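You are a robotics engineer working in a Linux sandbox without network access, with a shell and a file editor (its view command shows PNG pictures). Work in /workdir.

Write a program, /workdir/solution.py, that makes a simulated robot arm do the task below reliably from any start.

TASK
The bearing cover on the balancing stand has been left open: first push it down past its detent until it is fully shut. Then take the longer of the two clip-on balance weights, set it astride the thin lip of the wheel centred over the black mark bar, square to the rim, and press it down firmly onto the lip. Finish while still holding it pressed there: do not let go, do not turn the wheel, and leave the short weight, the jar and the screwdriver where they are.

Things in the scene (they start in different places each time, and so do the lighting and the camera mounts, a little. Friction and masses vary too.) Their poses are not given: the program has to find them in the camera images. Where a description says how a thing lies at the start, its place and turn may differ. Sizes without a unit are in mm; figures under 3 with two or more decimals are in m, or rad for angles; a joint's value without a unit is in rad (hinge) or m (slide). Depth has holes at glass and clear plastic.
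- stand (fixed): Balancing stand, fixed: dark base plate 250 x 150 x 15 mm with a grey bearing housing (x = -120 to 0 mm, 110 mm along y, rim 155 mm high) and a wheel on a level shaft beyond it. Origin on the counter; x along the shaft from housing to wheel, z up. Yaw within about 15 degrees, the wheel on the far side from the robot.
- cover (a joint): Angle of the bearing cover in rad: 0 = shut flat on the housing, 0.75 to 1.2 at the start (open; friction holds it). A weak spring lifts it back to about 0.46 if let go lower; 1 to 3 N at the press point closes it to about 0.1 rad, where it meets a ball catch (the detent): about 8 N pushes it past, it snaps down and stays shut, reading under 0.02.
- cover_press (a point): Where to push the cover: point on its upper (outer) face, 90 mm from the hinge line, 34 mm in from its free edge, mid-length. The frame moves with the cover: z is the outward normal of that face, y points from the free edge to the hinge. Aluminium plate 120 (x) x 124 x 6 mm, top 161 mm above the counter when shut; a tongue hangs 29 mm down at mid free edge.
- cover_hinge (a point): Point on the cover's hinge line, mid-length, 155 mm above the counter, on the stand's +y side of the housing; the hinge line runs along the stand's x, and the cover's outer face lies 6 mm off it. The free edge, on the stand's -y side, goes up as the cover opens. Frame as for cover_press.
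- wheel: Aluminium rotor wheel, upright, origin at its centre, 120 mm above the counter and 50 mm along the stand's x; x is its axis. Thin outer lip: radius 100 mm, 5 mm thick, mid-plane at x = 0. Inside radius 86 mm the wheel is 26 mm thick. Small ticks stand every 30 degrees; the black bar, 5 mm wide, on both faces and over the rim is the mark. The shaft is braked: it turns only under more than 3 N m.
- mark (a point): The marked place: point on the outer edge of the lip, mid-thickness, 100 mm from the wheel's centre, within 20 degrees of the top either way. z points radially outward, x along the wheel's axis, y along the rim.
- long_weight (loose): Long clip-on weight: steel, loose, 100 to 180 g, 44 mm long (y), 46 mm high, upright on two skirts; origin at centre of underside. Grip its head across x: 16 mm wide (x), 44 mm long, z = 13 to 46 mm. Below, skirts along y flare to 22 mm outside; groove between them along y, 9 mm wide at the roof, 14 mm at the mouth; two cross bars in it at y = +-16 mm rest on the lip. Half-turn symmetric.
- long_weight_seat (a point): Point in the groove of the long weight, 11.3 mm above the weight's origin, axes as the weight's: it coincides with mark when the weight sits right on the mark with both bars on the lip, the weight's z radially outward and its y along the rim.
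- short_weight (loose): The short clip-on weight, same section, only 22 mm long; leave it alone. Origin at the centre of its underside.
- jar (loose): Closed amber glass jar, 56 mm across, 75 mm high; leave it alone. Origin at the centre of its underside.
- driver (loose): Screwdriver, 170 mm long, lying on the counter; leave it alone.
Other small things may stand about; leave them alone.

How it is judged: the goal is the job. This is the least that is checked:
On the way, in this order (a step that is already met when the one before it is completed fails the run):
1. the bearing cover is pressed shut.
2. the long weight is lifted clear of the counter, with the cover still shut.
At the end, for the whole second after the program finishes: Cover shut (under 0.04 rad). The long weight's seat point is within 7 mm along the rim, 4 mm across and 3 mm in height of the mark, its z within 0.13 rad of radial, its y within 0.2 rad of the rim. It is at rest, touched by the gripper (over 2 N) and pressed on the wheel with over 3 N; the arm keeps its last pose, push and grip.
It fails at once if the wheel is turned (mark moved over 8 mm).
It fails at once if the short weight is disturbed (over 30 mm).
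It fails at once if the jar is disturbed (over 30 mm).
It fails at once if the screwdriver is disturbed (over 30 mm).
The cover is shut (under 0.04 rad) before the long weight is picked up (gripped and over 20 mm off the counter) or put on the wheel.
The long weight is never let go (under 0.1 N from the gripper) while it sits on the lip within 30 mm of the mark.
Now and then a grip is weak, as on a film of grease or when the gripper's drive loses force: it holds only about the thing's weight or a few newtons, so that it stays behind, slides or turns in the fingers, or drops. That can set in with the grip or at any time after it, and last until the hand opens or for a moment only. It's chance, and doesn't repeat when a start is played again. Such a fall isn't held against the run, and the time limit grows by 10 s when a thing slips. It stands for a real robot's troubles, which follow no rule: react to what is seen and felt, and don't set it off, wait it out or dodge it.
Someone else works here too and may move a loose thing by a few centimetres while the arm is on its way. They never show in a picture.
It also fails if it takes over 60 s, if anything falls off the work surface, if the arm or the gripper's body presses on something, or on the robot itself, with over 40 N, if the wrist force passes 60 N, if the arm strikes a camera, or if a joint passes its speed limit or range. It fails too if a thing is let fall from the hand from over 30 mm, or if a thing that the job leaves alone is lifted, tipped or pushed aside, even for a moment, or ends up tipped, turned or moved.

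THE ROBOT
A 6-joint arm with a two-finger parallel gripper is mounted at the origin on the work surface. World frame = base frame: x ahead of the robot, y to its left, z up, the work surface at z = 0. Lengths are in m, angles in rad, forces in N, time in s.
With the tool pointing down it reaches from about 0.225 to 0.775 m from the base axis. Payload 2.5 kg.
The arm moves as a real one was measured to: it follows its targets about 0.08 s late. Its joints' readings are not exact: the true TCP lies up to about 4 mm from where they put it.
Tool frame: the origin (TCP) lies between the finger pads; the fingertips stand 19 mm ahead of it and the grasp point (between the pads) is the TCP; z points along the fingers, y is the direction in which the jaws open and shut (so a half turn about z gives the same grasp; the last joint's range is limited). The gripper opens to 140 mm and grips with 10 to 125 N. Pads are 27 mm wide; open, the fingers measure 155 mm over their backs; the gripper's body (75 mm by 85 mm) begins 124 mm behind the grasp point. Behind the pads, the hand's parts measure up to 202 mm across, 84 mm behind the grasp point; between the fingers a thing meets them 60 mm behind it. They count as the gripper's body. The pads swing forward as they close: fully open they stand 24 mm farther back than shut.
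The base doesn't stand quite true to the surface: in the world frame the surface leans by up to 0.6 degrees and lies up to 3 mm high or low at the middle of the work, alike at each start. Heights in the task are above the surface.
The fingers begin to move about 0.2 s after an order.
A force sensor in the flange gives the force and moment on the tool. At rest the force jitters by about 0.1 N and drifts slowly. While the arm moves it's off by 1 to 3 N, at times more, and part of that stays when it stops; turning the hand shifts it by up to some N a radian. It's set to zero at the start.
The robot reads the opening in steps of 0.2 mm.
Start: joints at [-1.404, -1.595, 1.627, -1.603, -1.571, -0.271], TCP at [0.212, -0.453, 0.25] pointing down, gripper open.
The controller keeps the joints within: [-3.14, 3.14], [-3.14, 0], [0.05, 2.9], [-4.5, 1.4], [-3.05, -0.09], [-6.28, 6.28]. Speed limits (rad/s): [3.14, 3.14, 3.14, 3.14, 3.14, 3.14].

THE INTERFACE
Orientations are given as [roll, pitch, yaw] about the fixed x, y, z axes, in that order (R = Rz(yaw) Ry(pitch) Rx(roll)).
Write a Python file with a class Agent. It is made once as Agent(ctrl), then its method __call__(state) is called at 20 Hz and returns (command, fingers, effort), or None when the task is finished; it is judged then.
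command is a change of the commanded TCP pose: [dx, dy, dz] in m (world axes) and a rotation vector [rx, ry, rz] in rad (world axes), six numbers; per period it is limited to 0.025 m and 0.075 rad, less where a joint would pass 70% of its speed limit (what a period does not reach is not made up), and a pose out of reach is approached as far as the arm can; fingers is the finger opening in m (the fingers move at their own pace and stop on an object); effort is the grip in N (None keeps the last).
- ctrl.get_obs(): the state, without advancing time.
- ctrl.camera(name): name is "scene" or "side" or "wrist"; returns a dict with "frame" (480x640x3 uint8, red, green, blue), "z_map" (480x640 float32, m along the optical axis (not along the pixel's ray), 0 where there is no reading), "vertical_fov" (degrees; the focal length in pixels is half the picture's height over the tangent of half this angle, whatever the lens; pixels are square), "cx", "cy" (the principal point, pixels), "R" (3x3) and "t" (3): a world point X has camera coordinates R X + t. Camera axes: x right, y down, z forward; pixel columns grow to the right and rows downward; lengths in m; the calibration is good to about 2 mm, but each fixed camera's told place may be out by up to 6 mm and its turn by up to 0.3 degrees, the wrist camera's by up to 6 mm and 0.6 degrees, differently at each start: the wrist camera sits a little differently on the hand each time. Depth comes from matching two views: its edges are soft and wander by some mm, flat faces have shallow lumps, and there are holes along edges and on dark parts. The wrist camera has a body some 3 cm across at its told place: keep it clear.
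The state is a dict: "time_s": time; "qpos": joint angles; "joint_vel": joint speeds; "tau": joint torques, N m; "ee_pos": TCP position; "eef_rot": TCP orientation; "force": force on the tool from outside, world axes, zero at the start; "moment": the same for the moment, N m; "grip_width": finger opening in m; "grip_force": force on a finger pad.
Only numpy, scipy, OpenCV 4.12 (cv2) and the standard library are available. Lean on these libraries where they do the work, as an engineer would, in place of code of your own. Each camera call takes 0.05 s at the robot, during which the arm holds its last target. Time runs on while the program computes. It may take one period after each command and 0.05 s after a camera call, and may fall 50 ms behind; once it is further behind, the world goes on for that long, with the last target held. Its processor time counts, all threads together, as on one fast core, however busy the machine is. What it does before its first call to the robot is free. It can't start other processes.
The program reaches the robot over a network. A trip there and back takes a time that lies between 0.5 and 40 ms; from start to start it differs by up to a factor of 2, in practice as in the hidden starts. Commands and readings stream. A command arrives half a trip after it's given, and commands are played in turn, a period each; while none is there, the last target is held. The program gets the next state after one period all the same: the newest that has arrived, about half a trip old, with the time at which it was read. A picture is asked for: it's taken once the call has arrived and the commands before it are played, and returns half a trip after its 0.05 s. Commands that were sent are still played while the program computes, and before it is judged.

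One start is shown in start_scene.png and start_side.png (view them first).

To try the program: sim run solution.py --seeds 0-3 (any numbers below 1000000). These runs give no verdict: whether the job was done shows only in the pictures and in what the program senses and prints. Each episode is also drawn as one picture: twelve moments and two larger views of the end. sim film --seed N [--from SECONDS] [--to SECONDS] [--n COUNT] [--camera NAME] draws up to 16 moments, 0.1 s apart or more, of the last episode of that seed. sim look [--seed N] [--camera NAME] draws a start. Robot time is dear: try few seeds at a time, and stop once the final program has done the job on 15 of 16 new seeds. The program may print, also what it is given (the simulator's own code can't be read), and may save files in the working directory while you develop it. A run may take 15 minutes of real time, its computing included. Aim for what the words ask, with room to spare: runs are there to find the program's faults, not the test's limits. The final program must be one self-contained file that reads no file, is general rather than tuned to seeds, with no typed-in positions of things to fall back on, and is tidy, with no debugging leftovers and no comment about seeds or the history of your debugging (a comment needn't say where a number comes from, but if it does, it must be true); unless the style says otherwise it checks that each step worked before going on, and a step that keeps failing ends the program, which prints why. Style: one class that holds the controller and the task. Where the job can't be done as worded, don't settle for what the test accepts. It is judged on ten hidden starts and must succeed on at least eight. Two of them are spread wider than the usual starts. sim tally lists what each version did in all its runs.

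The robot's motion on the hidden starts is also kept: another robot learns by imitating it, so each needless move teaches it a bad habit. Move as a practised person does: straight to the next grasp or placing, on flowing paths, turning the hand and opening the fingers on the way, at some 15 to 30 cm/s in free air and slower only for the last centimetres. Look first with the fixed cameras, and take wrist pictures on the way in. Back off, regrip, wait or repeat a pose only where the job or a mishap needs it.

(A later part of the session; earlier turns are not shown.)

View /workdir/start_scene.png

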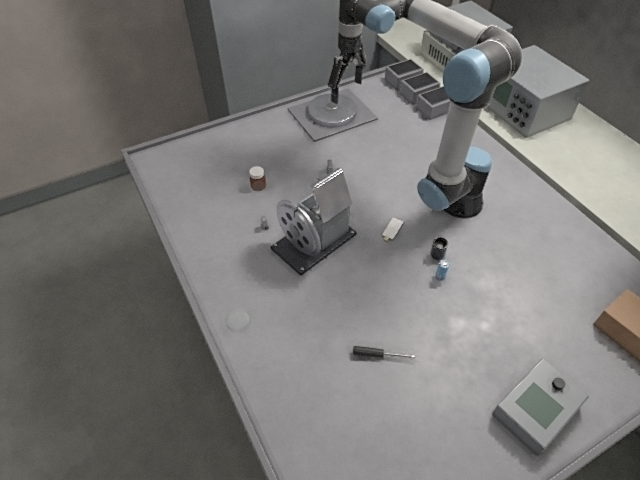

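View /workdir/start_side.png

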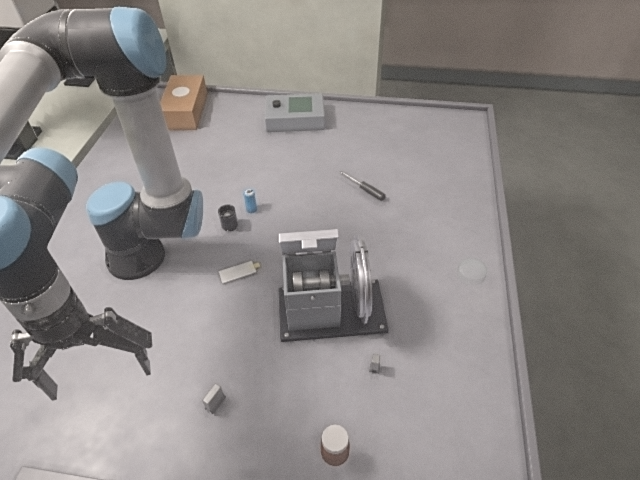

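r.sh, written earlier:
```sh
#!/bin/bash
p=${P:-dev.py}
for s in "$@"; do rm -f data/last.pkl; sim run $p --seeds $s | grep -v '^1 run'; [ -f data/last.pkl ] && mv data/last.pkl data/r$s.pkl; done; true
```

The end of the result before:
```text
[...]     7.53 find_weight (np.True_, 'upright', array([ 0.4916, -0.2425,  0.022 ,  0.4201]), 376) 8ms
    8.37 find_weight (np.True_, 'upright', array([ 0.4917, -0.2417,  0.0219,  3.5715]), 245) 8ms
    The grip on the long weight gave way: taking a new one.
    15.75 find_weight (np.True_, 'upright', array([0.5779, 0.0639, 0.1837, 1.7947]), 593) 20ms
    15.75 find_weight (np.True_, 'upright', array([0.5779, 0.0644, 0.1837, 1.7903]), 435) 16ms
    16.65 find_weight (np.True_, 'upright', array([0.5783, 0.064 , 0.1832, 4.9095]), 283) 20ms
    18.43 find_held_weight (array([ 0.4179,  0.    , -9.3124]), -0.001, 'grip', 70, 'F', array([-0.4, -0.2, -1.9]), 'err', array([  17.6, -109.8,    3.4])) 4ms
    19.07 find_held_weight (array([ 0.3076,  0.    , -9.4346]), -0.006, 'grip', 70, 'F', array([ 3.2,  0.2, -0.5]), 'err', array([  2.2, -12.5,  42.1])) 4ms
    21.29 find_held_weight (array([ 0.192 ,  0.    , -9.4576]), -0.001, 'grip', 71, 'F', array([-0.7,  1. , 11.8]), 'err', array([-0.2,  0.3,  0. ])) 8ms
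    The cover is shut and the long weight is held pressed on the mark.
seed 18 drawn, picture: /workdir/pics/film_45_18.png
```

```bash
cd /workdir; cat solution.py | sed -n 1,420p
```

```bash
cd /workdir; cat solution.py | sed -n '421,$p'
```

```text
"""Shut the bearing cover, then hold the long balance weight pressed on the wheel's mark.

A hand pose is [x, y, z, pitch, yaw]. The hand frame has its origin at the TCP, x towards
the wrist camera, y along the jaws' travel and z up the fingers, so that pitch 0 points
the tool straight down. The weight's frame here has its origin at the weight's middle,
x along its length and z towards its head.
"""
from collections import deque
from itertools import product

import cv2
import numpy as np
from scipy import ndimage
from scipy.optimize import least_squares
from scipy.spatial.distance import cdist
from scipy.spatial.transform import Rotation

PERIOD = 0.05
FAST, BRISK, NEAR, CLOSE, ENTER, TOUCH = 0.27, 0.2, 0.12, 0.07, 0.02, 0.008    # speeds, m/s
TURN_RATES = np.array([0.7, 1.1])                       # pitch and yaw, rad/s
BLEND = np.hanning(9)[1:-1] / np.hanning(9).sum()       # rounds corners, starts and stops
UP = np.array([0.0, 0.0, 1.0])
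TRIES = 4

TIP, PAD_HALF, WRIST = 0.019, 0.0135, 0.325             # from the TCP: ahead, aside, behind
OPENING, WIDE_OPENING = 0.038, 0.064                    # round the weight's width and length
GRIP_FORCE, COVER_FORCE, PRESS_FORCE, FIRM = 70.0, 14.0, 15.0, 6.0
STIFFNESS = 17000.0                                     # arm against a hard thing, N/m

HINGE = np.array([-0.06, 0.062, 0.155])                 # in the stand's frame
HUB = np.array([0.05, 0.0, 0.12])
PLATE_TOP, COVER_TOP, LIP_RADIUS = 0.015, 0.161, 0.1
OVER_EMPTY, OVER_LOADED = 0.26, 0.28                    # TCP heights that clear the wheel

HALF_HEIGHT = 0.023
SEAT = 0.0113 - HALF_HEIGHT                             # along the weight's z
GRIP = 0.013 + TIP - HALF_HEIGHT                        # TCP there, with the tips at the skirts' top
# The ways the weight can rest: its roll, its pitch and the height of its middle.
LIES = {"upright": (0.0, 0.0, HALF_HEIGHT), "side": (1.636, 0.0, 0.0095),
        "end": (0.0, np.pi / 2, 0.022), "head": (np.pi, 0.0, HALF_HEIGHT)}


def turn(yaw, pitch=0.0, roll=0.0):
    return Rotation.from_euler("xyz", [roll, pitch, yaw]).as_matrix()


def nearest(angle, to, step=2 * np.pi):
    """The angle, shifted by whole steps to lie nearest to another."""
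    return angle + step * np.round((to - angle) / step)


def solid(*excess):
    """Signed distance to a box or cylinder, from the excess over each of its half sizes."""
    excess = np.array(excess)
    return np.linalg.norm(np.maximum(excess, 0), axis=0) + np.minimum(excess.max(axis=0), 0)


def box(points, centre, half):
    return solid(*(np.abs(points - centre) - half).T)


def wheel_distance(points):
    """Signed distance to the wheel, for points in the stand's frame."""
    x, y, z = (points - HUB).T
    x, radius = np.abs(x), np.hypot(y, z)
    return np.minimum(solid(x - 0.0025, radius - LIP_RADIUS), solid(x - 0.013, radius - 0.086))


def stand_distance(points, cover_angle=0.0):
    """Signed distance to the whole stand, for points in its frame."""
    plate = box(points, [-0.015, 0, 0.0075], [0.125, 0.075, 0.0075])
    housing = box(points, [-0.06, 0, 0.0775], [0.06, 0.055, 0.0775])
    cover = box((points - HINGE) @ turn(0, 0, -cover_angle), [0, -0.062, 0.003], [0.06, 0.062, 0.003])
    return np.minimum.reduce([wheel_distance(points), plate, housing, cover])


def weight_distance(points):
    """Signed distance to the long weight, for points in its frame."""
    x, y, z = np.abs(points[:, 0]) - 0.022, np.abs(points[:, 1]), points[:, 2] + HALF_HEIGHT
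    head = solid(x, y - 0.008, np.abs(z - 0.0295) - 0.0165)
    skirts = solid(x, np.abs(y - 0.009 + 0.21 * z) - 0.002, np.abs(z - 0.007) - 0.007)
    return np.minimum(head, skirts)


def hand_spheres(opening):
    """Rows of centre and radius that outline the fingers, their links, body, camera and wrist."""
    pads = [(x, side * (opening / 2 + 0.004), z, 0.004)
            for x, side, z in product((-0.01, 0, 0.01), (-1, 1), np.arange(-0.015, 0.05, 0.01))]
    links = [(0, side * (opening / 2 + out), z, 0.018)
             for side, (out, z) in product((-1, 1), ((0.008, 0.055), (0.028, 0.085), (0.028, 0.115)))]
    body = [(0, 0, z, 0.055) for z in np.arange(0.16, 0.33, 0.04)]
    return np.array(pads + links + body + [(0.078, 0.021, 0.205, 0.025), (0, 0, WRIST, 0.14)])


def fit(distance, start, scale, noise):
    """Robust fit of a shape's parameters; also gives the share of points that lie on it."""
    result = least_squares(distance, start, x_scale=scale, loss="cauchy", f_scale=noise,
                           ftol=1e-3, xtol=1e-5, gtol=None, max_nfev=20)
    return result.x, np.mean(np.abs(result.fun) < 1.5 * noise)


def thin(points, count):
    return points[::max(1, len(points) // count)]


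class Agent:
    def __init__(self, ctrl):
        self.ctrl = ctrl
        self.state = None
        self.forces = deque(maxlen=4)
        self.job = self.task()
        self.route = deque()                # waypoints ahead: (pose, speed)
        self.lead = None                    # pose that runs along the route
        self.trail = deque(maxlen=len(BLEND))
        self.commanded = None               # blend of the lead's last poses
        self.shortfall = np.zeros(6)        # of the arm against the commanded pose
        self.fingers = 0.0
        self.rays = {}
        self.mount = None                   # wrist camera's told turn and place in the hand
        self.mount_error = np.zeros(3)
        self.stand = None                   # x, y, z, yaw
        self.cover_angle = None
        self.mark_angle = None              # from the top, towards the stand's -y
        self.weight = None                  # x, y, z, yaw of its middle, where it last rested
        self.lie = "upright"
        self.may_have_fallen = False
        self.other_spots = []               # less likely places of the weight
        self.neighbours = np.empty((0, 3))  # points on the things around it

    def __call__(self, state):
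        self.state = state
        self.forces.append(state["force"])
        if self.commanded is None:
            self.commanded = self.measured()
            self.halt()
        try:
            next(self.job)
        except StopIteration:
            return None
        except RuntimeError as reason:
            print(f"Giving up: {reason}")
            return None
        return self.next_command(), self.fingers, GRIP_FORCE

    # ------------------------------------------------------------------ motion

    def measured(self):
        _, pitch, yaw = self.state["eef_rot"]
        if self.commanded is not None:
            yaw = nearest(yaw, self.commanded[4])
        return np.r_[self.state["ee_pos"], pitch, yaw]

    def next_command(self):
        time_left = PERIOD
        while self.route and time_left > 0:
            pose, speed = self.route[0]
            step = pose - self.lead
            time = max(np.linalg.norm(step[:3]) / speed, np.linalg.norm(step[3:] / TURN_RATES))
            if time <= time_left:
                self.lead = self.route.popleft()[0]
            else:
                self.lead = self.lead + step * time_left / time
            time_left -= time
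        self.trail.append(self.lead)
        old, new = self.commanded, BLEND @ np.array(self.trail)
        self.commanded = new
        rotation = Rotation.from_matrix(turn(new[4], new[3]) @ turn(old[4], old[3]).T)
        made_up, self.shortfall = 0.3 * self.shortfall, 0.7 * self.shortfall
        return np.r_[new[:3] - old[:3], rotation.as_rotvec()] + made_up

    def route_end(self):
        return self.route[-1][0] if self.route else self.lead

    def go(self, pose, speed=FAST, via=()):
        """Add a move to the route; the hand turns evenly along the positions in via."""
        start = self.route_end()
        places = np.array([start[:3], *via, pose[:3]])
        lengths = np.cumsum(np.linalg.norm(np.diff(places, axis=0), axis=1) + 1e-9)
        for place, share in zip(places[1:], lengths / lengths[-1]):
            self.route.append((np.r_[place, start[3:] + share * (pose[3:] - start[3:])], speed))

    def travel(self, pose, height):
        """Add a straight move, raised to the height where it passes over the stand."""
        line = np.linspace(self.route_end()[:3], pose[:3], 40)
        over = line[np.all(np.abs(self.to_stand(line)[:, :2] - [-0.035, 0]) < 0.14, axis=1)]
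        over[:, 2] = np.maximum(over[:, 2], self.stand[2] + height)
        self.go(pose, via=over[[0, -1]] if len(over) else ())

    def halt(self, pose=None):
        """Drop the route and stop at once, at the given or the last commanded pose."""
        self.route.clear()
        self.lead = self.commanded if pose is None else pose
        self.trail.extend([self.lead] * len(BLEND))

    def wait(self, seconds):
        for _ in range(round(seconds / PERIOD)):
            yield

    def follow(self, until=lambda: False):
        """Run the route until the condition holds (True) or the arm has come to rest (False)."""
        idle = 0
        while idle < len(BLEND) + 3:
            if until():
                return True
            idle = 0 if self.route else idle + 1
            yield
        return until()

    def settle(self):
        """Come to rest, and have any motion made up that the controller's limits cut short."""
        yield from self.follow()
        roll, pitch, yaw = self.state["eef_rot"]
        missing = turn(self.commanded[4], self.commanded[3], np.pi) @ turn(yaw, pitch, roll).T
        self.shortfall = np.r_[self.commanded[:3] - self.state["ee_pos"], Rotation.from_matrix(missing).as_rotvec()]

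    def within(self, pose, distance):
        return np.linalg.norm(self.state["ee_pos"] - pose[:3]) < distance

    def over(self, pose, low, high):
        """Whether the TCP is straight over the pose, between these heights."""
        offset = self.state["ee_pos"] - pose[:3]
        return np.hypot(*offset[:2]) < 0.005 and low < offset[2] < high

    @staticmethod
    def backed(pose, distance):
        """The pose drawn back along the fingers."""
        return pose + np.r_[distance * turn(pose[4], pose[3])[:, 2], 0, 0]

    def touch(self, pose, direction, overrun, width=0.016):
        """Bring the held weight slowly along a direction to the pose, and on until it bears firmly.

        Gives a function that reads the force of the contact along that direction.
        """
        back = np.r_[-direction, 0, 0]
        gap = max((self.lead - pose) @ back, 0)
        self.go(pose + min(gap, 0.014) * back, CLOSE)
        self.go(pose + min(gap, 0.003) * back, ENTER)
        self.go(pose - overrun * back, TOUCH)
        free = np.mean(self.forces, axis=0)

        def push():
            return (free - self.state["force"]) @ direction

        yield from self.follow(lambda: self.within(pose, 0.016) or push() > FIRM or not self.holding(width))
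        if push() < FIRM:
            free = np.mean(self.forces, axis=0)
        yield from self.follow(lambda: push() > FIRM or not self.holding(width))
        self.halt()
        return push

    def clearance(self, pose, opening):
        """Gap between the hand at this pose and the stand or the weight's neighbours."""
        spheres = hand_spheres(opening)
        hand = turn(pose[4], pose[3])
        wrist = pose[:3] + WRIST * hand[:, 2]
        if not 0.24 < np.hypot(*wrist[:2]) < np.sqrt(0.84 ** 2 - (wrist[2] - 0.16) ** 2):
            return -np.inf                  # out of the arm's reach
        centres, radii = pose[:3] + spheres[:, :3] @ hand.T, spheres[:, 3]
        gap = (stand_distance(self.to_stand(centres)) - radii).min()
        if len(self.neighbours) > 10:       # a few stray points are not a thing
            gap = min(gap, np.partition((cdist(self.neighbours, centres) - radii).min(axis=1), 10)[10])
        return gap

    def close_fingers(self, width):
        """Close on a thing of this width; tells whether it is then held at full force."""
        self.fingers = 0.0
        for _ in range(16):
            yield
            if self.state["grip_force"] > 0.6 * GRIP_FORCE:
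                break
        return self.grip_sound(width)

    def holding(self, width=0.016):
        return abs(self.state["grip_width"] - width) < 0.006

    def grip_sound(self, width=0.016):
        return self.holding(width) and self.state["grip_force"] > 0.5 * GRIP_FORCE

    def open_fingers(self, opening):
        self.fingers = opening
        for _ in range(16):
            yield
            if self.state["grip_width"] > opening - 0.006:
                break

    # ------------------------------------------------------------------ seeing

    def look(self, name):
        """Take a picture, and add the world point of each pixel to it."""
        view = dict(self.ctrl.camera(name))
        focal = 240 / np.tan(np.radians(view["vertical_fov"]) / 2)
        view["K"] = np.array([[focal, 0, view["cx"]], [0, focal, view["cy"]], [0, 0, 1]])
        if name not in self.rays:
            row, column = np.mgrid[:480, :640]
            pixels = np.dstack([column, row, np.ones_like(row)])
            self.rays[name] = (pixels @ np.linalg.inv(view["K"]).T).astype(np.float32)
        axes = view["R"].T
        view["eye"] = -axes @ view["t"]
        view["valid"] = view["z_map"] > 0
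        local = self.rays[name] * view["z_map"][..., None]
        if name == "wrist":
            if self.mount is None:
                pose = self.measured()
                hand = turn(pose[4], pose[3])
                self.mount = hand.T @ axes, hand.T @ (view["eye"] - pose[:3])
            hand = axes @ self.mount[0].T
            view["eye"] += hand @ self.mount_error
            view["in_hand"] = cv2.transform(local, np.c_[self.mount[0], self.mount[1] + self.mount_error])
        view["points"] = cv2.transform(local, np.c_[axes, view["eye"]])
        return view

    def calibrate_wrist_camera(self):
        """Find how far the camera sits from its told place, from the open pads' faces."""
        view = self.look("wrist")
        points = view["in_hand"][view["valid"]]
        points = points[(points[:, 2] > 0.02) & (points[:, 2] < 0.055)]
        half = self.state["grip_width"] / 2
        faces = []
        for side in (-1, 1):
            pad = points[(np.abs(points[:, 0]) < 0.025) & (np.abs(points[:, 1] - side * half) < 0.02)]
            if len(pad) < 200:
                raise RuntimeError("the wrist camera does not see the finger pads")
            front = np.percentile(pad[:, 0], 92)
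            faces.append([front, np.median(pad[np.abs(pad[:, 0] - front + PAD_HALF) < 0.008, 1])])
        self.mount_error[:2] = [PAD_HALF, 0] - np.mean(faces, axis=0)

    @staticmethod
    def level(view):
        """A fixed camera's points, with z as the height above the counter."""
        points = view["points"].copy()
        flat = points[::6, ::6][view["valid"][::6, ::6]]
        flat = flat[(np.abs(flat[:, 2]) < 0.025) & (np.hypot(flat[:, 0], flat[:, 1]) < 0.9) & (flat[:, 0] > 0.1)]
        terms = np.c_[flat[:, :2], np.ones(len(flat))]
        inliers = np.ones(len(flat), bool)
        for tolerance in (0.008, 0.005, 0.004):
            plane = np.linalg.lstsq(terms[inliers], flat[inliers, 2], rcond=None)[0]
            inliers = np.abs(terms @ plane - flat[:, 2]) < tolerance
        points[..., 2] -= points[..., 0] * plane[0] + points[..., 1] * plane[1] + plane[2]
        return points

    def to_stand(self, points, stand=None):
        stand = self.stand if stand is None else stand
        return (points - stand[:3]) @ turn(stand[3])

    def from_stand(self, points):
        return self.stand[:3] + np.asarray(points) @ turn(self.stand[3]).T

    def find_stand(self, points):
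        """Fit the stand and its cover's angle to the tall things in reach that are not the arm."""
        reach = np.hypot(points[:, 0], points[:, 1])
        from_hand = np.linalg.norm(points[:, :2] - self.state["ee_pos"][:2], axis=1)
        points = points[(points[:, 2] > 0.09) & (points[:, 2] < 0.3) & (points[:, 0] > 0.22)
                        & (reach < 0.9) & (from_hand > 0.15)]
        if len(points) < 300:
            return False
        middle = np.median(points[:, :2], axis=0)
        points = thin(points[np.linalg.norm(points[:, :2] - middle, axis=1) < 0.2], 600)
        found, share = fit(lambda p: stand_distance(self.to_stand(points, np.r_[p[:2], 0, p[2]]), p[3]),
                           [middle[0] + 0.03, middle[1], 0, 0.95], [1, 1, 10, 10], 0.004)
        self.stand, self.cover_angle = np.r_[found[:2], 0, found[2]], found[3]
        return share > 0.55

    def spot_weights(self, view, points):
        """Grey blobs of about the long weight's size in a fixed camera's view: (misfit, place)."""
        reach = np.hypot(points[..., 0], points[..., 1])
        mask = view["valid"] & (points[..., 2] > 0.02) & (reach > 0.2) & (reach < 0.85) & (points[..., 0] > 0)
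        counter = np.median(view["frame"][::8, ::8][np.abs(points[::8, ::8, 2]) < 0.005], axis=0)
        labels, _ = ndimage.label(mask, np.ones((3, 3)))
        spots = []
        for label, window in enumerate(ndimage.find_objects(labels), 1):
            blob = labels[window] == label
            if not 60 < blob.sum() < 600:
                continue
            body = points[window][blob]
            height = np.percentile(body[:, 2], 95)
            top = body[body[:, 2] > height - 0.014, :2]
            spread, axes = np.linalg.eigh(np.cov(top.T))
            area = np.sum((view["z_map"][window][blob] / view["K"][0, 0]) ** 2)
            size = np.r_[height, np.sqrt(12 * np.abs(spread)), area]
            colour = np.median(view["frame"][window][blob], axis=0) / counter
            misfit = np.r_[(size - [2 * HALF_HEIGHT, 0.017, 0.042, 0.0011]) / [0.003, 0.004, 0.005, 0.0002],
                           np.ptp(colour) / 0.06, max(0, 0.75 - colour.mean()) / 0.08]
            place = np.r_[top.mean(axis=0), HALF_HEIGHT, np.arctan2(axes[1, 1], axes[0, 1])]
            spots.append((np.linalg.norm(misfit), place))
        return [spot for spot in spots if spot[0] < 12]

    def survey(self):
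        """Find the stand and the long weight with the fixed cameras."""
        for _ in range(TRIES):
            views = [self.look("side"), self.look("scene")]
            clouds = [self.level(view) for view in views]
            spots = self.spot_weights(views[0], clouds[0])
            # The scene camera is farther off, so its blobs count for less.
            spots += [(misfit + 3, place) for misfit, place in self.spot_weights(views[1], clouds[1])]
            points = np.vstack([cloud[::2, ::2][view["valid"][::2, ::2]] for view, cloud in zip(views, clouds)])
            if self.find_stand(points) and spots:
                self.weight, *self.other_spots = [place for _, place in sorted(spots, key=lambda s: s[0])[:5]]
                return
        raise RuntimeError("the fixed cameras do not show the stand and the long weight")

    @staticmethod
    def beyond_hand(view):
        """Mask of the wrist pixels that show the scene, well clear of the fingers' blurred edges."""
        hand = view["valid"] & (view["in_hand"][..., 2] > -TIP - 0.003)
        return view["valid"] & (cv2.dilate(hand.astype(np.uint8), np.ones((9, 9))) == 0)

    def refine_stand(self, view):
        """Fit the wheel in a wrist picture, and set the stand's pose by it."""
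        points = view["points"][::3, ::3][self.beyond_hand(view)[::3, ::3]]
        local = self.to_stand(points)
        points = thin(points[(wheel_distance(local) < 0.015) & (local[:, 2] > 0.13)], 700)
        if len(points) < 200:
            return False
        found, share = fit(lambda p: wheel_distance(self.to_stand(points, p)), self.stand, [1, 1, 1, 10], 0.001)
        if share > 0.6:
            self.stand = found
        return share > 0.6

    def find_mark(self, view):
        """Find the black bar on the wheel's lip and shoulder in a wrist picture."""
```

```text
        angles = np.arange(-0.55, 0.55, 0.0025)
        tracks = [(0, 0.1), (-0.0015, 0.1), (-0.0025, 0.096), (-0.0025, 0.091), (-0.006, 0.086), (-0.01, 0.086)]
        points = np.array([HUB + np.c_[np.full_like(angles, x), -r * np.sin(angles), r * np.cos(angles)]
                           for x, r in tracks])
        pixels = (self.from_stand(points) - view["eye"]) @ view["R"].T @ view["K"].T
        pixels = (pixels[..., :2] / pixels[..., 2:]).astype(np.float32)
        grey = cv2.cvtColor(view["frame"], cv2.COLOR_RGB2GRAY)
        shade = cv2.remap(grey, pixels, None, cv2.INTER_LINEAR, borderMode=cv2.BORDER_REPLICATE)
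        shade = ndimage.uniform_filter1d(np.log(shade + 5.0).mean(axis=0), 20)
        contrast = np.minimum(shade[:-60], shade[60:]) - shade[30:-30]
        self.mark_angle = angles[30 + contrast.argmax()]
        return contrast.max() > 0.25

    def cover_height(self, view):
        """Height of the cover near its free edge, in the stand's frame."""
        local = self.to_stand(view["points"][::3, ::3][self.beyond_hand(view)[::3, ::3]])
        face = local[box(local, [-0.06, -0.03, 0.2], [0.05, 0.015, 0.06]) < 0]
        return np.median(face[:, 2]) if len(face) > 30 else np.inf

    def centre_on_lip(self, view):
        """Correct the stand's place along its shaft and in height from a wrist picture straight over the lip."""
        local = self.to_stand(view["points"][::3, ::3][self.beyond_hand(view)[::3, ::3]])
        local = thin(local[(wheel_distance(local) < 0.005) & (local[:, 2] > 0.17)], 400)
        if len(local) > 100:
            shift, share = fit(lambda p: wheel_distance(local - [p[0], 0, p[1]]), [1e-3, 1e-3], 1, 0.001)
            if share > 0.6:
                self.stand[:3] = self.from_stand([shift[0], 0, shift[1] / 2])

    def fit_weight(self, body, floor):
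        """The best fit of the resting weight to a blob's points: (share on it, place, lie)."""
        height = np.percentile(body[:, 2], 85)
        top = body[np.abs(body[:, 2] - height) < 0.004, :2]
        middle, size, angle = cv2.minAreaRect(top)
        fits = [(0.0, None, None)]
        if not 0.037 < max(size) < 0.053:
            return fits[0]
        body = thin(body, 400)
        for lie in LIES if self.may_have_fallen else ["upright"]:
            roll, pitch, half = LIES[lie]
            supports = floor + np.array([0, PLATE_TOP, COVER_TOP])
            if np.abs(height - 2 * half - supports).min() > 0.005 or (lie == "side") != (min(size) > 0.033):
                continue

            def distance(place):
                return weight_distance((body - place[:3]) @ turn(place[3], pitch, roll))

            starts = [np.r_[middle, height - half, np.radians(angle + 90 * k)] for k in range(4)]
            starts.sort(key=lambda start: np.minimum(np.abs(distance(start)), 0.004).mean())
            for start in starts[:2 if lie in ("side", "end") else 1]:
                place, share = fit(distance, start, [1, 1, 1, 50], 0.001)
                fits.append((share, place, lie))
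        return max(fits, key=lambda found: found[0])

    def find_weight(self, view, radius):
        """Find the long weight within a radius of where it is thought to be, in a wrist picture."""
        points = view["points"][::2, ::2]
        depth = view["z_map"][::2, ::2]
        jump = cv2.dilate(depth, None) - cv2.erode(np.where(depth > 0, depth, np.inf), None)
        near = self.beyond_hand(view)[::2, ::2] & (jump < 0.065)
        near &= np.hypot(points[..., 0] - self.weight[0], points[..., 1] - self.weight[1]) < radius
        low = points[near & (np.abs(points[..., 2] - self.stand[2]) < 0.008)]
        floor = np.median(low[:, 2]) if len(low) > 100 else self.stand[2]
        raised = near & (points[..., 2] > floor + 0.008)
        raised[raised] = stand_distance(self.to_stand(points[raised])) > 0.006
        labels, _ = ndimage.label(raised, np.ones((3, 3)))
        best_share = 0.0
        for label, window in enumerate(ndimage.find_objects(labels), 1):
            body = points[window][labels[window] == label]
            if len(body) < 60:
                continue
            share, place, lie = self.fit_weight(body, floor)
            if share > max(best_share, 0.7):
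                best_share, self.weight, self.lie = share, place, lie
                others = points[raised & (labels != label)]
                local = (others - place[:3]) @ turn(place[3], LIES[lie][1], LIES[lie][0])
                self.neighbours = thin(others[weight_distance(local) > 0.008], 1500)
        return best_share > 0

    def find_held_weight(self, view):
        """The weight's middle in the hand frame and its pitch there, or None."""
        slab = view["valid"] & (np.abs(view["in_hand"][..., 1]) < 0.005)
        points, world = view["in_hand"][slab], view["points"][slab]
        points = points[(box(points, [0, 0, -0.01], [0.05, 0.01, 0.04]) < 0)
                        & (stand_distance(self.to_stand(world)) > 0.004) & (world[:, 2] > self.stand[2] + 0.008)]
        if len(points) < 200:
            return None
        points = thin(points, 400)
        for pitch, drop in product((0, 0.5, -0.5), (0, 0.012)):
            found, share = fit(lambda p: weight_distance((points - [p[0], 0, p[1]]) @ turn(0, p[2])),
                               [0, -GRIP - drop, pitch], [1, 1, 50], 0.001)
            if share > 0.75:
                return np.array([found[0], 0, found[1]]), found[2]
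        return None

    # ------------------------------------------------------------------ the cover

    def cover_pose(self, angle):
        """The pose at which the shut fingertips' front edge touches the cover at this angle."""
        edge = HINGE + turn(0, 0, -angle) @ [0, -0.098, 0.006]
        return np.r_[self.from_stand(edge + [0, PAD_HALF, TIP]), 0, self.stand[3] - np.pi / 2]

    def push_cover(self, force):
        """Reach over the cover's edge and swing it down until it stops; gives the tips' height."""
        first = self.cover_angle + 0.22
        start = self.cover_pose(first)
        edge = HINGE + turn(0, 0, -self.cover_angle) @ [0, -0.124, 0.006]
        crest = self.from_stand(edge + [0, -0.02, TIP + 0.04])
        self.go(np.r_[crest, start[3:]])
        self.go(start, BRISK, via=[np.r_[start[:2], crest[2] - 0.01]])
        for angle in np.linspace(first, 0.2, 7)[1:]:
            self.go(self.cover_pose(angle), NEAR)
        self.go(self.cover_pose(0.075), 0.04)
        self.go(self.backed(self.cover_pose(0), -0.012), 0.011)
        yield from self.follow(lambda: self.within(start, 0.04))
        free = np.mean(self.forces, axis=0)[2]
        yield from self.follow(lambda: self.state["force"][2] - free > force)
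        self.halt(self.measured())
        return self.state["ee_pos"][2] - TIP

    def inspect_stand(self):
        """Rise from the cover and measure wheel and mark; gives the cover's height."""
        for attempt in range(TRIES):
            above = self.backed(self.cover_pose(0), 0.08 + 0.02 * attempt)
            above[:3] += turn(self.stand[3]) @ [0.015 * attempt, 0.025 * attempt, 0]
            self.go(above, BRISK)
            if attempt == 0:
                self.travel(self.backed(self.grasp_pose(), 0.13), OVER_EMPTY)
            yield from self.follow(lambda: self.within(above, 0.03))
            view = self.look("wrist")
            if self.refine_stand(view) and self.find_mark(view):
                return self.cover_height(view)
            self.route.clear()
        raise RuntimeError("the wrist camera does not show the wheel and its mark")

    def shut_cover(self):
        for attempt in range(TRIES):
            touched = yield from self.push_cover(COVER_FORCE + 4 * attempt)
            height = yield from self.inspect_stand()
            if abs(height - COVER_TOP) < 0.006:    # unlatched, it stands 9 mm higher or more
                # The fingertips felt the face that the camera now sees: that gives its error in height.
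                error = touched - self.stand[2] - height
                self.mount_error[2] += error
                self.stand[2] += error
                return
            self.route.clear()
            self.cover_angle = 0.55
        raise RuntimeError("the cover does not stay shut")

    # ------------------------------------------------------------------ picking the weight up

    def grasp_pose(self, yaw=None):
        """The grasp across the upright weight's head nearest to a yaw, by default that at the wheel."""
        yaw = self.stand[3] - np.pi / 2 if yaw is None else yaw
        return np.r_[self.weight[:3] + GRIP * UP, 0, nearest(self.weight[3], yaw, np.pi)]

    def search(self):
        """Look for the weight from above: where it was last, then at other likely places."""
        around = [self.weight + [x, y, 0, 0] for x, y in ((0, -0.12), (0.12, 0), (0, 0.12), (-0.12, 0))]
        others = [] if self.may_have_fallen else self.other_spots
        self.route.clear()
        for guess in [self.weight, *others, *around]:
            yaw = self.lead[4]
            place = guess[:2] - 0.05 * turn(yaw)[:2, 0]
            place *= np.clip(np.linalg.norm(place), 0.3, 0.72) / np.linalg.norm(place)
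            pose = np.r_[place, np.clip(self.lead[2], 0.17, OVER_LOADED), 0, yaw]
            if self.clearance(pose, OPENING) < 0.03:
                pose[2] = OVER_LOADED
            self.travel(pose, OVER_EMPTY)
            yield from self.follow(lambda: self.within(pose, 0.005))
            self.weight = guess
            if self.find_weight(self.look("wrist"), 0.2):
                return
        raise RuntimeError("the long weight is nowhere to be seen")

    def approach_weight(self):
        """Come in above the weight and look at it; tells whether it was seen."""
        low = self.backed(self.grasp_pose(), 0.09)
        if self.clearance(low, OPENING) < 0.005:
            raise RuntimeError("the hand can't get to the long weight")
        self.fingers = OPENING
        self.route.clear()
        self.travel(self.backed(low, np.clip(self.lead[2] - low[2], 0, 0.04)), OVER_EMPTY)
        self.go(low, NEAR)
        yield from self.follow(lambda: self.within(low, 0.05))
        return self.find_weight(self.look("wrist"), 0.12)

    def lower_round_weight(self):
        """Bring the fingers round the head, with a last look just above it in case it was moved."""
        for _ in range(TRIES):
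            grasp = self.grasp_pose(self.lead[4])
            hover = self.backed(grasp, 0.054)
            self.route.clear()
            self.go(hover, NEAR)
            self.go(self.backed(grasp, 0.039), 0.045)
            yield from self.follow(lambda: self.over(grasp, 0.037, 0.06))
            if not self.find_weight(self.look("wrist"), 0.09) or self.lie != "upright":
                return False
            expected, grasp = grasp, self.grasp_pose(grasp[4])
            if np.linalg.norm((grasp - expected) * [1, 1, 1, 0, 0.04]) < 0.007:
                break
        else:
            return False
        if self.clearance(grasp, OPENING) < 0:
            raise RuntimeError("there is no room for the hand at the long weight")
        self.route.clear()
        self.go(self.backed(grasp, 0.034), CLOSE)
        self.go(grasp, CLOSE)
        free = np.mean(self.forces, axis=0)[2]
        yield from self.follow(lambda: self.within(grasp, 0.01) or self.state["force"][2] - free > 8)
        if self.within(grasp, 0.01):
            return True
        self.halt(self.backed(self.measured(), 0.002))
        self.go(hover, NEAR)
        yield from self.follow()
        return False

    def plan_quarter_turn(self):
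        """Poses to grip the fallen weight with a leaning hand and to set it down a quarter turn on."""
        roll, pitch, half = LIES[self.lie]
        axes, middle = turn(self.weight[3], pitch, roll), self.weight[:3]
        floor = middle[2] - half
        width, opening = (0.016, OPENING) if self.lie == "end" else (0.044, WIDE_OPENING)
        rising = [axes[:, 1], -axes[:, 1]] if self.lie == "head" else [axes[:, 2]]
        landing = np.r_[middle[:2], floor + (0.011 if self.lie == "head" else HALF_HEIGHT)]
        plans = []
        for axis, side, lean in product(rising, (1, -1), (0.8, 0.55, 1.0)):
            yaw = nearest(np.arctan2(side * axis[1], side * axis[0]), self.stand[3] - np.pi / 2)
            hand = turn(yaw, side * lean)
            tcp = middle + 0.005 * axes[:, 2] + 0.012 * hand[:, 2]
            tcp[2] = max(tcp[2], floor + 0.003 + TIP * np.cos(lean) + PAD_HALF * np.sin(lean))
            take = np.r_[tcp, side * lean, yaw]
            if self.clearance(take, opening) < 0.001:
                continue
            for swing in (0, 0.8, -0.8, 1.6, -1.6):
                put = np.r_[landing, take[3] - side * np.arccos(axis[2]), yaw + swing]
                put[:3] += turn(put[4], put[3]) @ hand.T @ (tcp - middle)
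                if self.clearance(put, opening) > 0.001:
                    plans.append((abs(yaw - self.lead[4]) + abs(swing) + 8 * abs(lean - 0.8), take, put))
        if not plans:
            raise RuntimeError(f"the long weight has fallen on its {self.lie} where the hand can't right it")
        _, take, put = min(plans, key=lambda plan: plan[0])
        return take, put, width, opening

    def right_weight(self):
        """Roll the fallen weight a quarter turn towards upright."""
        take, put, width, opening = self.plan_quarter_turn()
        raised = np.r_[UP, 0, 0]
        self.fingers = opening
        self.route.clear()
        self.go(self.backed(take, 0.04) + 0.06 * raised, BRISK)
        self.go(self.backed(take, 0.04), NEAR)
        self.go(take, CLOSE)
        yield from self.follow(lambda: self.within(take, 0.004))
        if (yield from self.close_fingers(width)):
            self.go(take + 0.025 * raised, NEAR)
            self.go(put + 0.025 * raised, NEAR)
            yield from self.follow(lambda: not self.route or not self.holding(width))
            yield from self.wait(0.3)
            if self.holding(width):
                yield from self.touch(put, -UP, 0.006, width)
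        yield from self.open_fingers(opening)
        self.route.clear()
        clear = self.backed(self.lead, 0.04) + 0.02 * raised
        self.go(clear, NEAR)
        self.go(np.r_[clear[:3] + 0.07 * UP, 0, clear[4]], BRISK)
        yield from self.settle()
        self.weight[2] += HALF_HEIGHT - LIES[self.lie][2]
        self.weight[3] = put[4]

    def pick_weight(self, in_place):
        """Grip the long weight's head; in_place: the open fingers are already round it."""
        for _ in range(3 * TRIES):
            if in_place:
                if (yield from self.close_fingers(0.016)):
                    return
                in_place = self.holding()
                yield from self.open_fingers(OPENING)
            elif not (yield from self.approach_weight()):
                yield from self.search()
            elif self.lie != "upright":
                yield from self.right_weight()
            else:
                in_place = yield from self.lower_round_weight()
        raise RuntimeError("the long weight can't be gripped")

    # ------------------------------------------------------------------ seating the weight

    @staticmethod
    def holding_pose(middle, pitch, yaw, held):
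        """The hand pose that gives the weight this pose, for the way it is held."""
        offset, slip = held
        return np.r_[middle - turn(yaw, pitch - slip) @ offset, pitch - slip, yaw]

    def radial(self):
        return turn(self.stand[3] - np.pi / 2, self.mark_angle)[:, 2]

    def seat_pose(self, held=(-GRIP * UP, 0.0)):
        middle = self.from_stand(HUB) + (LIP_RADIUS - SEAT) * self.radial()
        return self.holding_pose(middle, self.mark_angle, self.stand[3] - np.pi / 2, held)

    @staticmethod
    def sits_within(held, shift, pitch):
        return held is not None and np.linalg.norm(held[0] + GRIP * UP) < shift and abs(held[1]) < pitch

    def carry_weight(self):
        """Lift the weight and bring it over the mark; gives how it is held there, or None.

        It is looked at after the lift, on arrival, and whenever the grip is felt to falter.
        """
        out = np.r_[self.radial(), 0, 0]
        hover = self.seat_pose() + 0.025 * out
        lifted = self.backed(self.route_end(), 0.07)
        for _ in range(2 * TRIES):
            lifting = self.state["ee_pos"][2] < lifted[2] - 0.03
            if lifting:
                self.go(self.backed(self.route_end(), 0.012), CLOSE)
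                self.go(lifted, BRISK)
            self.travel(hover + 0.02 * out, OVER_LOADED)
            self.go(hover, CLOSE)
            check = lifted if lifting else hover
            yield from self.follow(lambda: self.within(check, 0.027) or not self.grip_sound())
            self.route.clear()
            if not self.grip_sound():
                if lifting:
                    self.halt(self.measured())
                yield from self.follow(lambda: np.abs(self.state["joint_vel"]).max() < 0.1 or not self.holding())
            view = self.look("wrist")
            held = self.find_held_weight(view)
            # A slip on the way calls for a new grip; once over the mark a small one is allowed for.
            arrived = self.within(hover, 0.03)
            shift, pitch = (0.018, 0.4) if arrived else (0.005, 0.12)
            if not (self.grip_sound() and self.sits_within(held, shift, pitch)):
                return None
            if arrived:
                self.centre_on_lip(view)
                return held
        return None

    def press_weight(self, held):
        """Seat the weight and press it; tells whether it is seen and felt to sit right."""
        out = np.r_[self.radial(), 0, 0]
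        for _ in range(TRIES):
            self.route.clear()
            # A weight that slides back up the fingers is caught by them on its flared skirts.
            overrun = max(0, -GRIP - held[0][2]) + 0.007
            seat = self.seat_pose(held)
            push = yield from self.touch(seat, -out[:3], overrun)
            yield from self.wait(0.2)
            for _ in range(30):
                lack = PRESS_FORCE - push()
                if abs(lack) < 2.5 or (seat - self.lead) @ out > overrun:
                    break
                self.halt(self.lead - out * np.clip(0.25 * lack / STIFFNESS, -0.0003, 0.0003))
                yield
            yield from self.wait(0.2)
            view = self.look("wrist")
            held = self.find_held_weight(view)
            yield
            if held is None or not self.holding():
                raise RuntimeError("the long weight has come out of the fingers at the wheel")
            error = self.measured() - self.seat_pose(held)
            along, _, height = error[:3] @ turn(seat[4], self.mark_angle)
            if abs(along) < 0.0035 and abs(height) < 0.003 and abs(error[3]) < 0.07:
                return push() > FIRM
            self.go(self.lead + 0.006 * out, ENTER)
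            yield from self.settle()
            view = self.look("wrist")
            held = self.find_held_weight(view) or held
            self.centre_on_lip(view)
        raise RuntimeError("the long weight does not seat on the mark")

    def lift_off_lip(self):
        """Take the weight off the wheel for a new grip; it is never left behind there."""
        out = np.r_[self.radial(), 0, 0]
        pressing = self.lead
        self.go(pressing + 0.016 * out, 0.04)
        yield from self.follow()
        if not self.sits_within(self.find_held_weight(self.look("wrist")), 0.01, 0.4):
            self.go(pressing, ENTER)
            yield from self.follow()
            raise RuntimeError("the grip is too weak to press the weight firmly or to lift it off again")
        self.go(pressing + 0.04 * out, CLOSE)

    def put_weight_back(self):
        """After a slip or a weak grip: stand the weight where it came from, or find where it fell.

        Tells whether the open fingers end up round its head.
        """
        self.may_have_fallen = True
        rest = self.grasp_pose(self.lead[4])
        if np.linalg.norm(self.route_end()[:2] - rest[:2]) > 0.03:
            self.travel(self.backed(rest, 0.07), OVER_LOADED)
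        self.go(self.backed(rest, min(self.route_end()[2] - rest[2], 0.04)), NEAR)
        yield from self.follow(lambda: self.over(rest, -0.01, 0.045) or not self.holding())
        self.route.clear()
        held = self.find_held_weight(self.look("wrist")) if self.holding() else None
        if held is not None:
            yield from self.touch(self.holding_pose(self.weight[:3], 0, rest[4], held), -UP, 0.002)
        elif self.holding():                # it hangs low or askew: feel for the counter all the way
            self.go(rest, ENTER)
            free = np.mean(self.forces, axis=0)[2]
            yield from self.follow(lambda: self.state["force"][2] - free > FIRM or not self.holding())
            self.halt()
        stood = held is not None and self.holding() and self.within(rest, 0.04)
        if self.holding():
            yield from self.open_fingers(OPENING)
        self.fingers = OPENING
        if stood:
            self.go(rest, CLOSE)
            yield from self.follow(lambda: self.within(rest, 0.002))
            return True
        self.weight[:2] = self.state["ee_pos"][:2]
        self.go(np.r_[self.lead[:2], max(self.lead[2], 0.1), self.lead[3:]], BRISK)
        yield from self.follow(lambda: not self.route)
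        yield from self.search()
        return False

    def task(self):
        self.calibrate_wrist_camera()
        self.survey()
        yield from self.shut_cover()
        in_place = False
        for _ in range(TRIES + 1):
            yield from self.pick_weight(in_place)
            held = yield from self.carry_weight()
            if held is not None:
                if (yield from self.press_weight(held)):
                    print("The cover is shut and the long weight is held pressed on the mark.")
                    return
                yield from self.lift_off_lip()
            print("The grip on the long weight gave way: taking a new one.")
            in_place = yield from self.put_weight_back()
        raise RuntimeError("the grip on the long weight keeps giving way")
```

```bash
cd /workdir; cat > e7.py <<'E'
exec(open('ed.py').read())
rep("self.within(pose, 0.016) or push() > FIRM or","self.within(pose, 0.016) or push() > 2 * FIRM or")
rep("np.percentile(body[:, 2], 85)",'np.percentile(body[:, 2], 85, method="nearest")')
rep('''        if self.clearance(low, OPENING) < 0.005:
            raise RuntimeError("the hand can't get to the long weight")
''','''        if self.clearance(low, OPENING) < 0.005:
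            low[2] = OVER_LOADED
''')
rep('''            hover = self.backed(grasp, 0.054)
            self.route.clear()
''','''            self.need_room(grasp)
            hover = self.backed(grasp, 0.054)
            self.route.clear()
''')
rep('''        if self.clearance(grasp, OPENING) < 0:
            raise RuntimeError("there is no room for the hand at the long weight")
''','''        self.need_room(grasp)
''')
rep('''    def lower_round_weight''','''    def need_room(self, grasp):
        if self.clearance(grasp, OPENING) < 0:
            raise RuntimeError("the hand can't get to the long weight without knocking something")

    def lower_round_weight''')
rep("self.go(self.backed(take, 0.04) + 0.06 * raised, BRISK)","self.travel(self.backed(take, 0.04) + 0.06 * raised, OVER_EMPTY)")
rep("the long weight has come out of the fingers at the wheel","the long weight is no longer seen and felt in the fingers")
rep('''"""Correct the stand's place along its shaft and in height from a wrist picture straight over the lip."""''','''"""Correct the stand's place along its shaft and in height, seen from straight over the lip."""''')
rep("""            # The scene camera is farther off, so its blobs count for less.
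""","""            # The scene camera is farther off, so its blobs count for less.
""")
rep("""                self.weight, *self.other_spots = [place for _, place in sorted(spots, key=lambda s: s[0])[:5]]
""","""                spots.sort(key=lambda spot: spot[0])
                self.weight, *self.other_spots = [place for _, place in spots[:5]]
""")
rep("""        self.shortfall = np.r_[self.commanded[:3] - self.state["ee_pos"], Rotation.from_matrix(missing).as_rotvec()]
""","""        self.shortfall = np.r_[self.commanded[:3] - self.state["ee_pos"],
                               Rotation.from_matrix(missing).as_rotvec()]
""")
rep('''        """Seat the weight and press it; tells whether it is seen and felt to sit right."""''','''        """Seat the weight on the mark and press it; tells whether the grip bears a firm push."""''')
rep('''        """Take the weight off the wheel for a new grip; it is never left behind there."""''','''        """Take the weight off the wheel for a new grip, or go back to pressing if it stays behind."""''')
rep('''        """Run the route until the condition holds (True) or the arm has come to rest (False)."""
        idle = 0
        while idle < len(BLEND) + 3:
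            if until():
                return True
            idle = 0 if self.route else idle + 1
            yield
        return until()
''','''        """Run the route until the condition holds or the arm has come to rest at its end."""
        idle = 0
        while idle < len(BLEND) + 3 and not until():
            idle = 0 if self.route else idle + 1
            yield
''')
save()
E
python3 e7.py; grep -n "= yield from self.follow\|(yield from self.follow" solution.py; cat > p6.py <<'E'
import pickle,glob,solution
from solution import *
class C:
    def camera(s,n): return s.v
f0=solution.fit; L=[]
def f(*a):
    r=f0(*a); L.append(round(float(r[1]),2)); return r
solution.fit=f
for fn in sorted(glob.glob('data/r*.pkl')):
    log,p=pickle.load(open(fn,'rb')); out=[]
    for i,v in enumerate(p[3:-2]):
        c=C(); a=Agent(c); a.mount=v['mount']; a.mount_error=v['merr']; a.stand=v['stand'].copy(); c.v=v; w=a.look('wrist'); L.clear(); g=v['st']['grip_width']
        if i==0: a.refine_stand(w); out.append('wheel%s'%L)
        elif g>.03:
            a.weight=v['weight']; a.may_have_fallen=True; r=a.find_weight(w,.15); cl=a.clearance(a.grasp_pose(),OPENING); out.append('%s%s c%.0f'%(a.lie[:2] if r else 'NO',L,cl*1e3))
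        else: a.find_held_weight(w); out.append('h%s'%L)
    print(fn[5:-4],*out)
E
python3 p6.py
```

```text
r0 wheel[0.92] up[0.87, 0.83, 0.76, 0.84] c32 up[0.9, 0.86, 0.77, 0.87] c61 h[0.9] h[0.92]
r1 wheel[0.94] up[0.87, 0.83, 0.76, 0.84] c110 up[0.89, 0.83, 0.74, 0.85] c108 si[0.83, 0.62] c85 si[0.9, 0.68] c92 up[0.94, 0.9, 0.88, 0.85] c101 up[0.88, 0.81, 0.72, 0.87] c115 h[0.95] h[0.93] h[0.95]
r10 wheel[0.93] up[0.81, 0.76, 0.66, 0.8] c48 up[0.9, 0.83, 0.75, 0.89] c96 h[0.91] h[0.93] h[0.94]
r11 wheel[0.9] up[0.83, 0.77, 0.66, 0.79] c22 up[0.88, 0.83, 0.73, 0.84] c75 h[0.93] h[0.92] h[0.94]
r12 wheel[0.91] up[0.86, 0.81, 0.75, 0.82] c48 up[0.92, 0.85, 0.77, 0.88] c87 h[0.91] h[0.92]
r13 wheel[0.89] up[0.89, 0.86, 0.74, 0.83] c42 up[0.89, 0.81, 0.77, 0.84] c68 NO[] c203 en[0.7, 0.75, 0.69, 0.73] c47 en[0.67, 0.8, 0.6, 0.66] c50 up[0.83, 0.78, 0.65, 0.8] c18 up[0.9, 0.84, 0.78, 0.85] c54 h[0.92] h[0.9] h[0.92]
r14 wheel[0.92] up[0.85, 0.79, 0.71, 0.81] c21 up[0.88, 0.84, 0.74, 0.86] c30 h[0.93] h[0.93] h[0.94] h[0.92] h[0.92] h[0.9]
r15 wheel[0.92] up[0.86, 0.81, 0.7, 0.82] c44 up[0.92, 0.85, 0.74, 0.87] c107 h[0.92] h[0.92] h[0.94] h[0.93] h[0.94]
r16 wheel[0.89] up[0.85, 0.73, 0.8, 0.83] c90 up[0.91, 0.85, 0.76, 0.87] c178 h[0.93] h[0.92] h[0.91] h[0.91]
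r17 wheel[0.92] up[0.86, 0.81, 0.71, 0.82] c50 up[0.9, 0.84, 0.76, 0.86] c76 h[0.93] h[0.93] h[0.95] h[0.94] h[0.93] h[0.93] h[0.92] h[0.95]
r18 wheel[0.93] up[0.89, 0.85, 0.72, 0.83] c50 up[0.89, 0.84, 0.75, 0.86] c49 up[0.84, 0.78, 0.74, 0.79] c15 up[0.85, 0.79, 0.74, 0.79] c15 up[0.87, 0.76, 0.69, 0.79] c15 h[0.92] h[0.9] h[0.95]
r2 wheel[0.91] up[0.87, 0.77, 0.75, 0.83] c33 up[0.91, 0.84, 0.75, 0.87] c10 h[0.94] h[0.94]
r3 wheel[0.93] up[0.88, 0.78, 0.81, 0.84] c36 up[0.9, 0.84, 0.75, 0.85] c53 h[0.92] h[0.95]
r4 wheel[0.93] up[0.79, 0.77, 0.63, 0.75] c23 up[0.87, 0.81, 0.76, 0.84] c53 h[0.88] h[0.91]
r5 wheel[0.92] up[0.81, 0.79, 0.73, 0.79] c13 up[0.89, 0.82, 0.73, 0.86] c100 up[0.7, 0.61, 0.65, 0.67] c83 up[0.78, 0.74, 0.7, 0.75] c24 up[0.88, 0.82, 0.75, 0.85] c92 h[0.9] NO[] c92 up[0.89, 0.84, 0.76, 0.85] c77 up[0.87, 0.8, 0.73, 0.83] c93 h[0.92] h[0.91] h[0.92]
r6 wheel[0.94] up[0.89, 0.84, 0.79, 0.85] c51 up[0.92, 0.85, 0.77, 0.88] c96 h[0.94] h[0.9] h[0.92]
r7 wheel[0.91] up[0.87, 0.81, 0.73, 0.84] c37 up[0.89, 0.85, 0.73, 0.83] c144 h[0.91] h[0.95] h[0.94]
r8 wheel[0.93] up[0.87, 0.82, 0.74, 0.86] c35 up[0.89, 0.84, 0.74, 0.86] c106 h[0.94] si[0.92, 0.67] c51 si[0.89, 0.66] c31 up[0.9, 0.85, 0.81, 0.83] c60 up[0.84, 0.8, 0.7, 0.81] c63 h[0.91] h[0.92] h[0.94]
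r9 wheel[0.9] up[0.88, 0.82, 0.75, 0.84] c48 up[0.88, 0.83, 0.74, 0.85] c63 h[0.92] h[0.91] h[0.92]
```

```bash
cd /workdir; cat > e8.py <<'E'
exec(open('ed.py').read())
repfn('fit_weight','''
    def fit_weight(self, body, floor):
        """Fit the resting weight to a blob's points: (share of them on it, place, lie)."""
        height = np.percentile(body[:, 2], 85, method="nearest")
        top = body[np.abs(body[:, 2] - height) < 0.004, :2]
        middle, size, angle = cv2.minAreaRect(top)
        yaw = np.radians(angle + 90 * (size[1] > size[0]))
        along, across = ((top - middle) @ turn(yaw)[:2, :2]).T
        # The groove leaves a gap in the top face: all along it on its head, at one end on its end.
        filled = [np.mean((np.abs(across) < 0.003) & (np.abs(along - at) < 0.004)) > 0.025
                  for at in (-0.017, 0, 0.017)]
        if not self.may_have_fallen or (min(size) < 0.033 and all(filled)):
            lie, yaws = "upright", [yaw]
        elif min(size) >= 0.033:
            lie, yaws = "side", yaw + np.arange(4) * np.pi / 2
        elif filled[1]:
            lie, yaws = "end", [yaw if filled[2] else yaw + np.pi]
        else:
            lie, yaws = "head", [yaw]
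        roll, pitch, half = LIES[lie]
        off_support = np.abs(height - 2 * half - floor - np.array([0, PLATE_TOP, COVER_TOP])).min()
        if off_support > 0.005 or not 0.037 < max(size) < 0.053:
            return 0.0, None, None
        body = thin(body, 400)
        fits = [fit(lambda p: weight_distance((body - p[:3]) @ turn(p[3], pitch, roll)),
                    np.r_[middle, height - half, yaw], [1, 1, 1, 50], 0.001) for yaw in yaws]
        place, share = max(fits, key=lambda found: found[1])
        return share, place, lie
''')
rep("max(best_share, 0.7)","max(best_share, 0.6)")
save()
E
python3 e8.py; sed 's/^        if not self.may_have_fallen or (min/        if .037<max(size)<.053: print([round(float(np.mean((np.abs(across) < 0.003) \& (np.abs(along - at) < 0.004))),3) for at in (-.017,0,.017)],end=" ")\n&/' solution.py > soldbg.py; sed 's/solution/soldbg/g' p6.py > p7.py; python3 p7.py | sed 's/ h\[[0-9., ]*\]//g'; echo head > mode.txt; P=inj.py ./r.sh 19
```

```text
[0.09, 0.087, 0.072] [0.099, 0.072, 0.061] r0 wheel[0.92] up[0.87] c32 up[0.9] c61
[0.078, 0.075, 0.072] [0.099, 0.084, 0.064] [0.023, 0.028, 0.026] [0.026, 0.025, 0.03] [0.036, 0.033, 0.033] [0.087, 0.076, 0.068] r1 wheel[0.94] up[0.87] c110 up[0.89] c108 si[0.62, 0.57, 0.63, 0.83] c85 si[0.64, 0.6, 0.68, 0.9] c92 up[0.94] c101 up[0.88] c115
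[0.052, 0.05, 0.047] [0.076, 0.076, 0.088] [0.084, 0.079, 0.065] r10 wheel[0.93] up[0.81] c48 up[0.9] c96
[0.1, 0.1, 0.084] [0.092, 0.092, 0.065] r11 wheel[0.9] up[0.83] c22 up[0.88] c75
[0.083, 0.079, 0.076] [0.087, 0.087, 0.061] r12 wheel[0.91] up[0.86] c48 up[0.92] c87
[0.107, 0.094, 0.004] [0.07, 0.078, 0.089] [0.071, 0.082, 0.075] [0.0, 0.098, 0.073] [0.0, 0.107, 0.093] [0.098, 0.091, 0.075] [0.127, 0.149, 0.082] [0.103, 0.103, 0.137] [0.069, 0.082, 0.086] r13 wheel[0.89] en[0.86] c42 up[0.89] c68 NO[] c203 en[0.75] c47 en[0.8] c50 up[0.83] c18 up[0.9] c54
[0.075, 0.075, 0.085] [0.078, 0.078, 0.097] r14 wheel[0.92] up[0.85] c21 up[0.88] c30
[0.09, 0.09, 0.068] [0.085, 0.069, 0.059] r15 wheel[0.92] up[0.86] c44 up[0.92] c107
[0.088, 0.076, 0.08] [0.082, 0.082, 0.072] r16 wheel[0.89] up[0.85] c90 up[0.91] c178
[0.068, 0.075, 0.085] [0.056, 0.06, 0.051] [0.063, 0.084, 0.088] r17 wheel[0.92] up[0.86] c50 up[0.9] c76
[0.134, 0.134, 0.088] [0.133, 0.133, 0.11] [0.097, 0.09, 0.069] [0.084, 0.082, 0.075] [0.082, 0.082, 0.08] [0.089, 0.078, 0.064] r18 wheel[0.93] up[0.89] c50 up[0.89] c49 up[0.84] c15 up[0.85] c15 up[0.87] c15
[0.029, 0.027, 0.026] [0.103, 0.111, 0.07] [0.094, 0.09, 0.064] r2 wheel[0.91] up[0.87] c33 up[0.91] c10
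[0.088, 0.077, 0.071] [0.094, 0.084, 0.068] r3 wheel[0.93] up[0.88] c36 up[0.9] c53
[0.026, 0.026, 0.028] [0.077, 0.077, 0.093] [0.063, 0.076, 0.095] r4 wheel[0.93] up[0.79] c23 up[0.87] c53
[0.096, 0.088, 0.077] [0.101, 0.084, 0.073] [0.124, 0.116, 0.099] [0.115, 0.095, 0.083] [0.102, 0.085, 0.073] [0.094, 0.075, 0.075] [0.091, 0.071, 0.067] [0.085, 0.072, 0.067] r5 wheel[0.92] up[0.81] c13 up[0.89] c100 up[0.7] c83 up[0.78] c24 up[0.88] c92 NO[] c92 up[0.89] c77 up[0.87] c93
[0.093, 0.096, 0.085] [0.074, 0.074, 0.099] r6 wheel[0.94] up[0.89] c51 up[0.92] c96
[0.09, 0.097, 0.079] [0.081, 0.071, 0.065] r7 wheel[0.91] up[0.87] c37 up[0.89] c144
[0.093, 0.081, 0.078] [0.102, 0.088, 0.068] [0.026, 0.024, 0.027] [0.025, 0.028, 0.028] [0.066, 0.073, 0.071] [0.089, 0.08, 0.078] r8 wheel[0.93] up[0.87] c35 up[0.89] c106 si[0.67, 0.92, 0.7, 0.65] c51 si[0.66, 0.89, 0.67, 0.59] c31 up[0.9] c60 up[0.84] c63
[0.083, 0.079, 0.073] [0.094, 0.085, 0.072] r9 wheel[0.9] up[0.88] c48 up[0.88] c63
seed 19: stopped at 27.34 s: the force at the wrist passed 60 N (27.34 s)
  peaks (forces smoothed over 0.04 s; joint_speed as a share of its limit): {'wrist_N': 63.21, 'joint_speed': 0.7}
  printed:
    5.32 cover_height (0.163, 0.137, array([ 0.5354,  0.0361, -0.0025, -0.2287])) 0ms
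    6.70 find_weight (np.True_, 'upright', array([ 0.6115, -0.1983,  0.0215,  1.271 ]), 36) 8ms
    7.43 find_weight (np.True_, 'upright', array([ 0.6119, -0.1971,  0.0219,  1.2349]), 2) 7ms
    The grip on the long weight gave way: taking a new one.
    22.82 find_weight (np.True_, 'side', array([ 0.5446, -0.1801,  0.0081,  7.5514]), 1243) 20ms
    24.25 find_weight (np.True_, 'side', array([ 0.5455, -0.1772,  0.0081,  1.2605]), 15) 15ms
seed 19 drawn, picture: /workdir/pics/film_46_19.png
```

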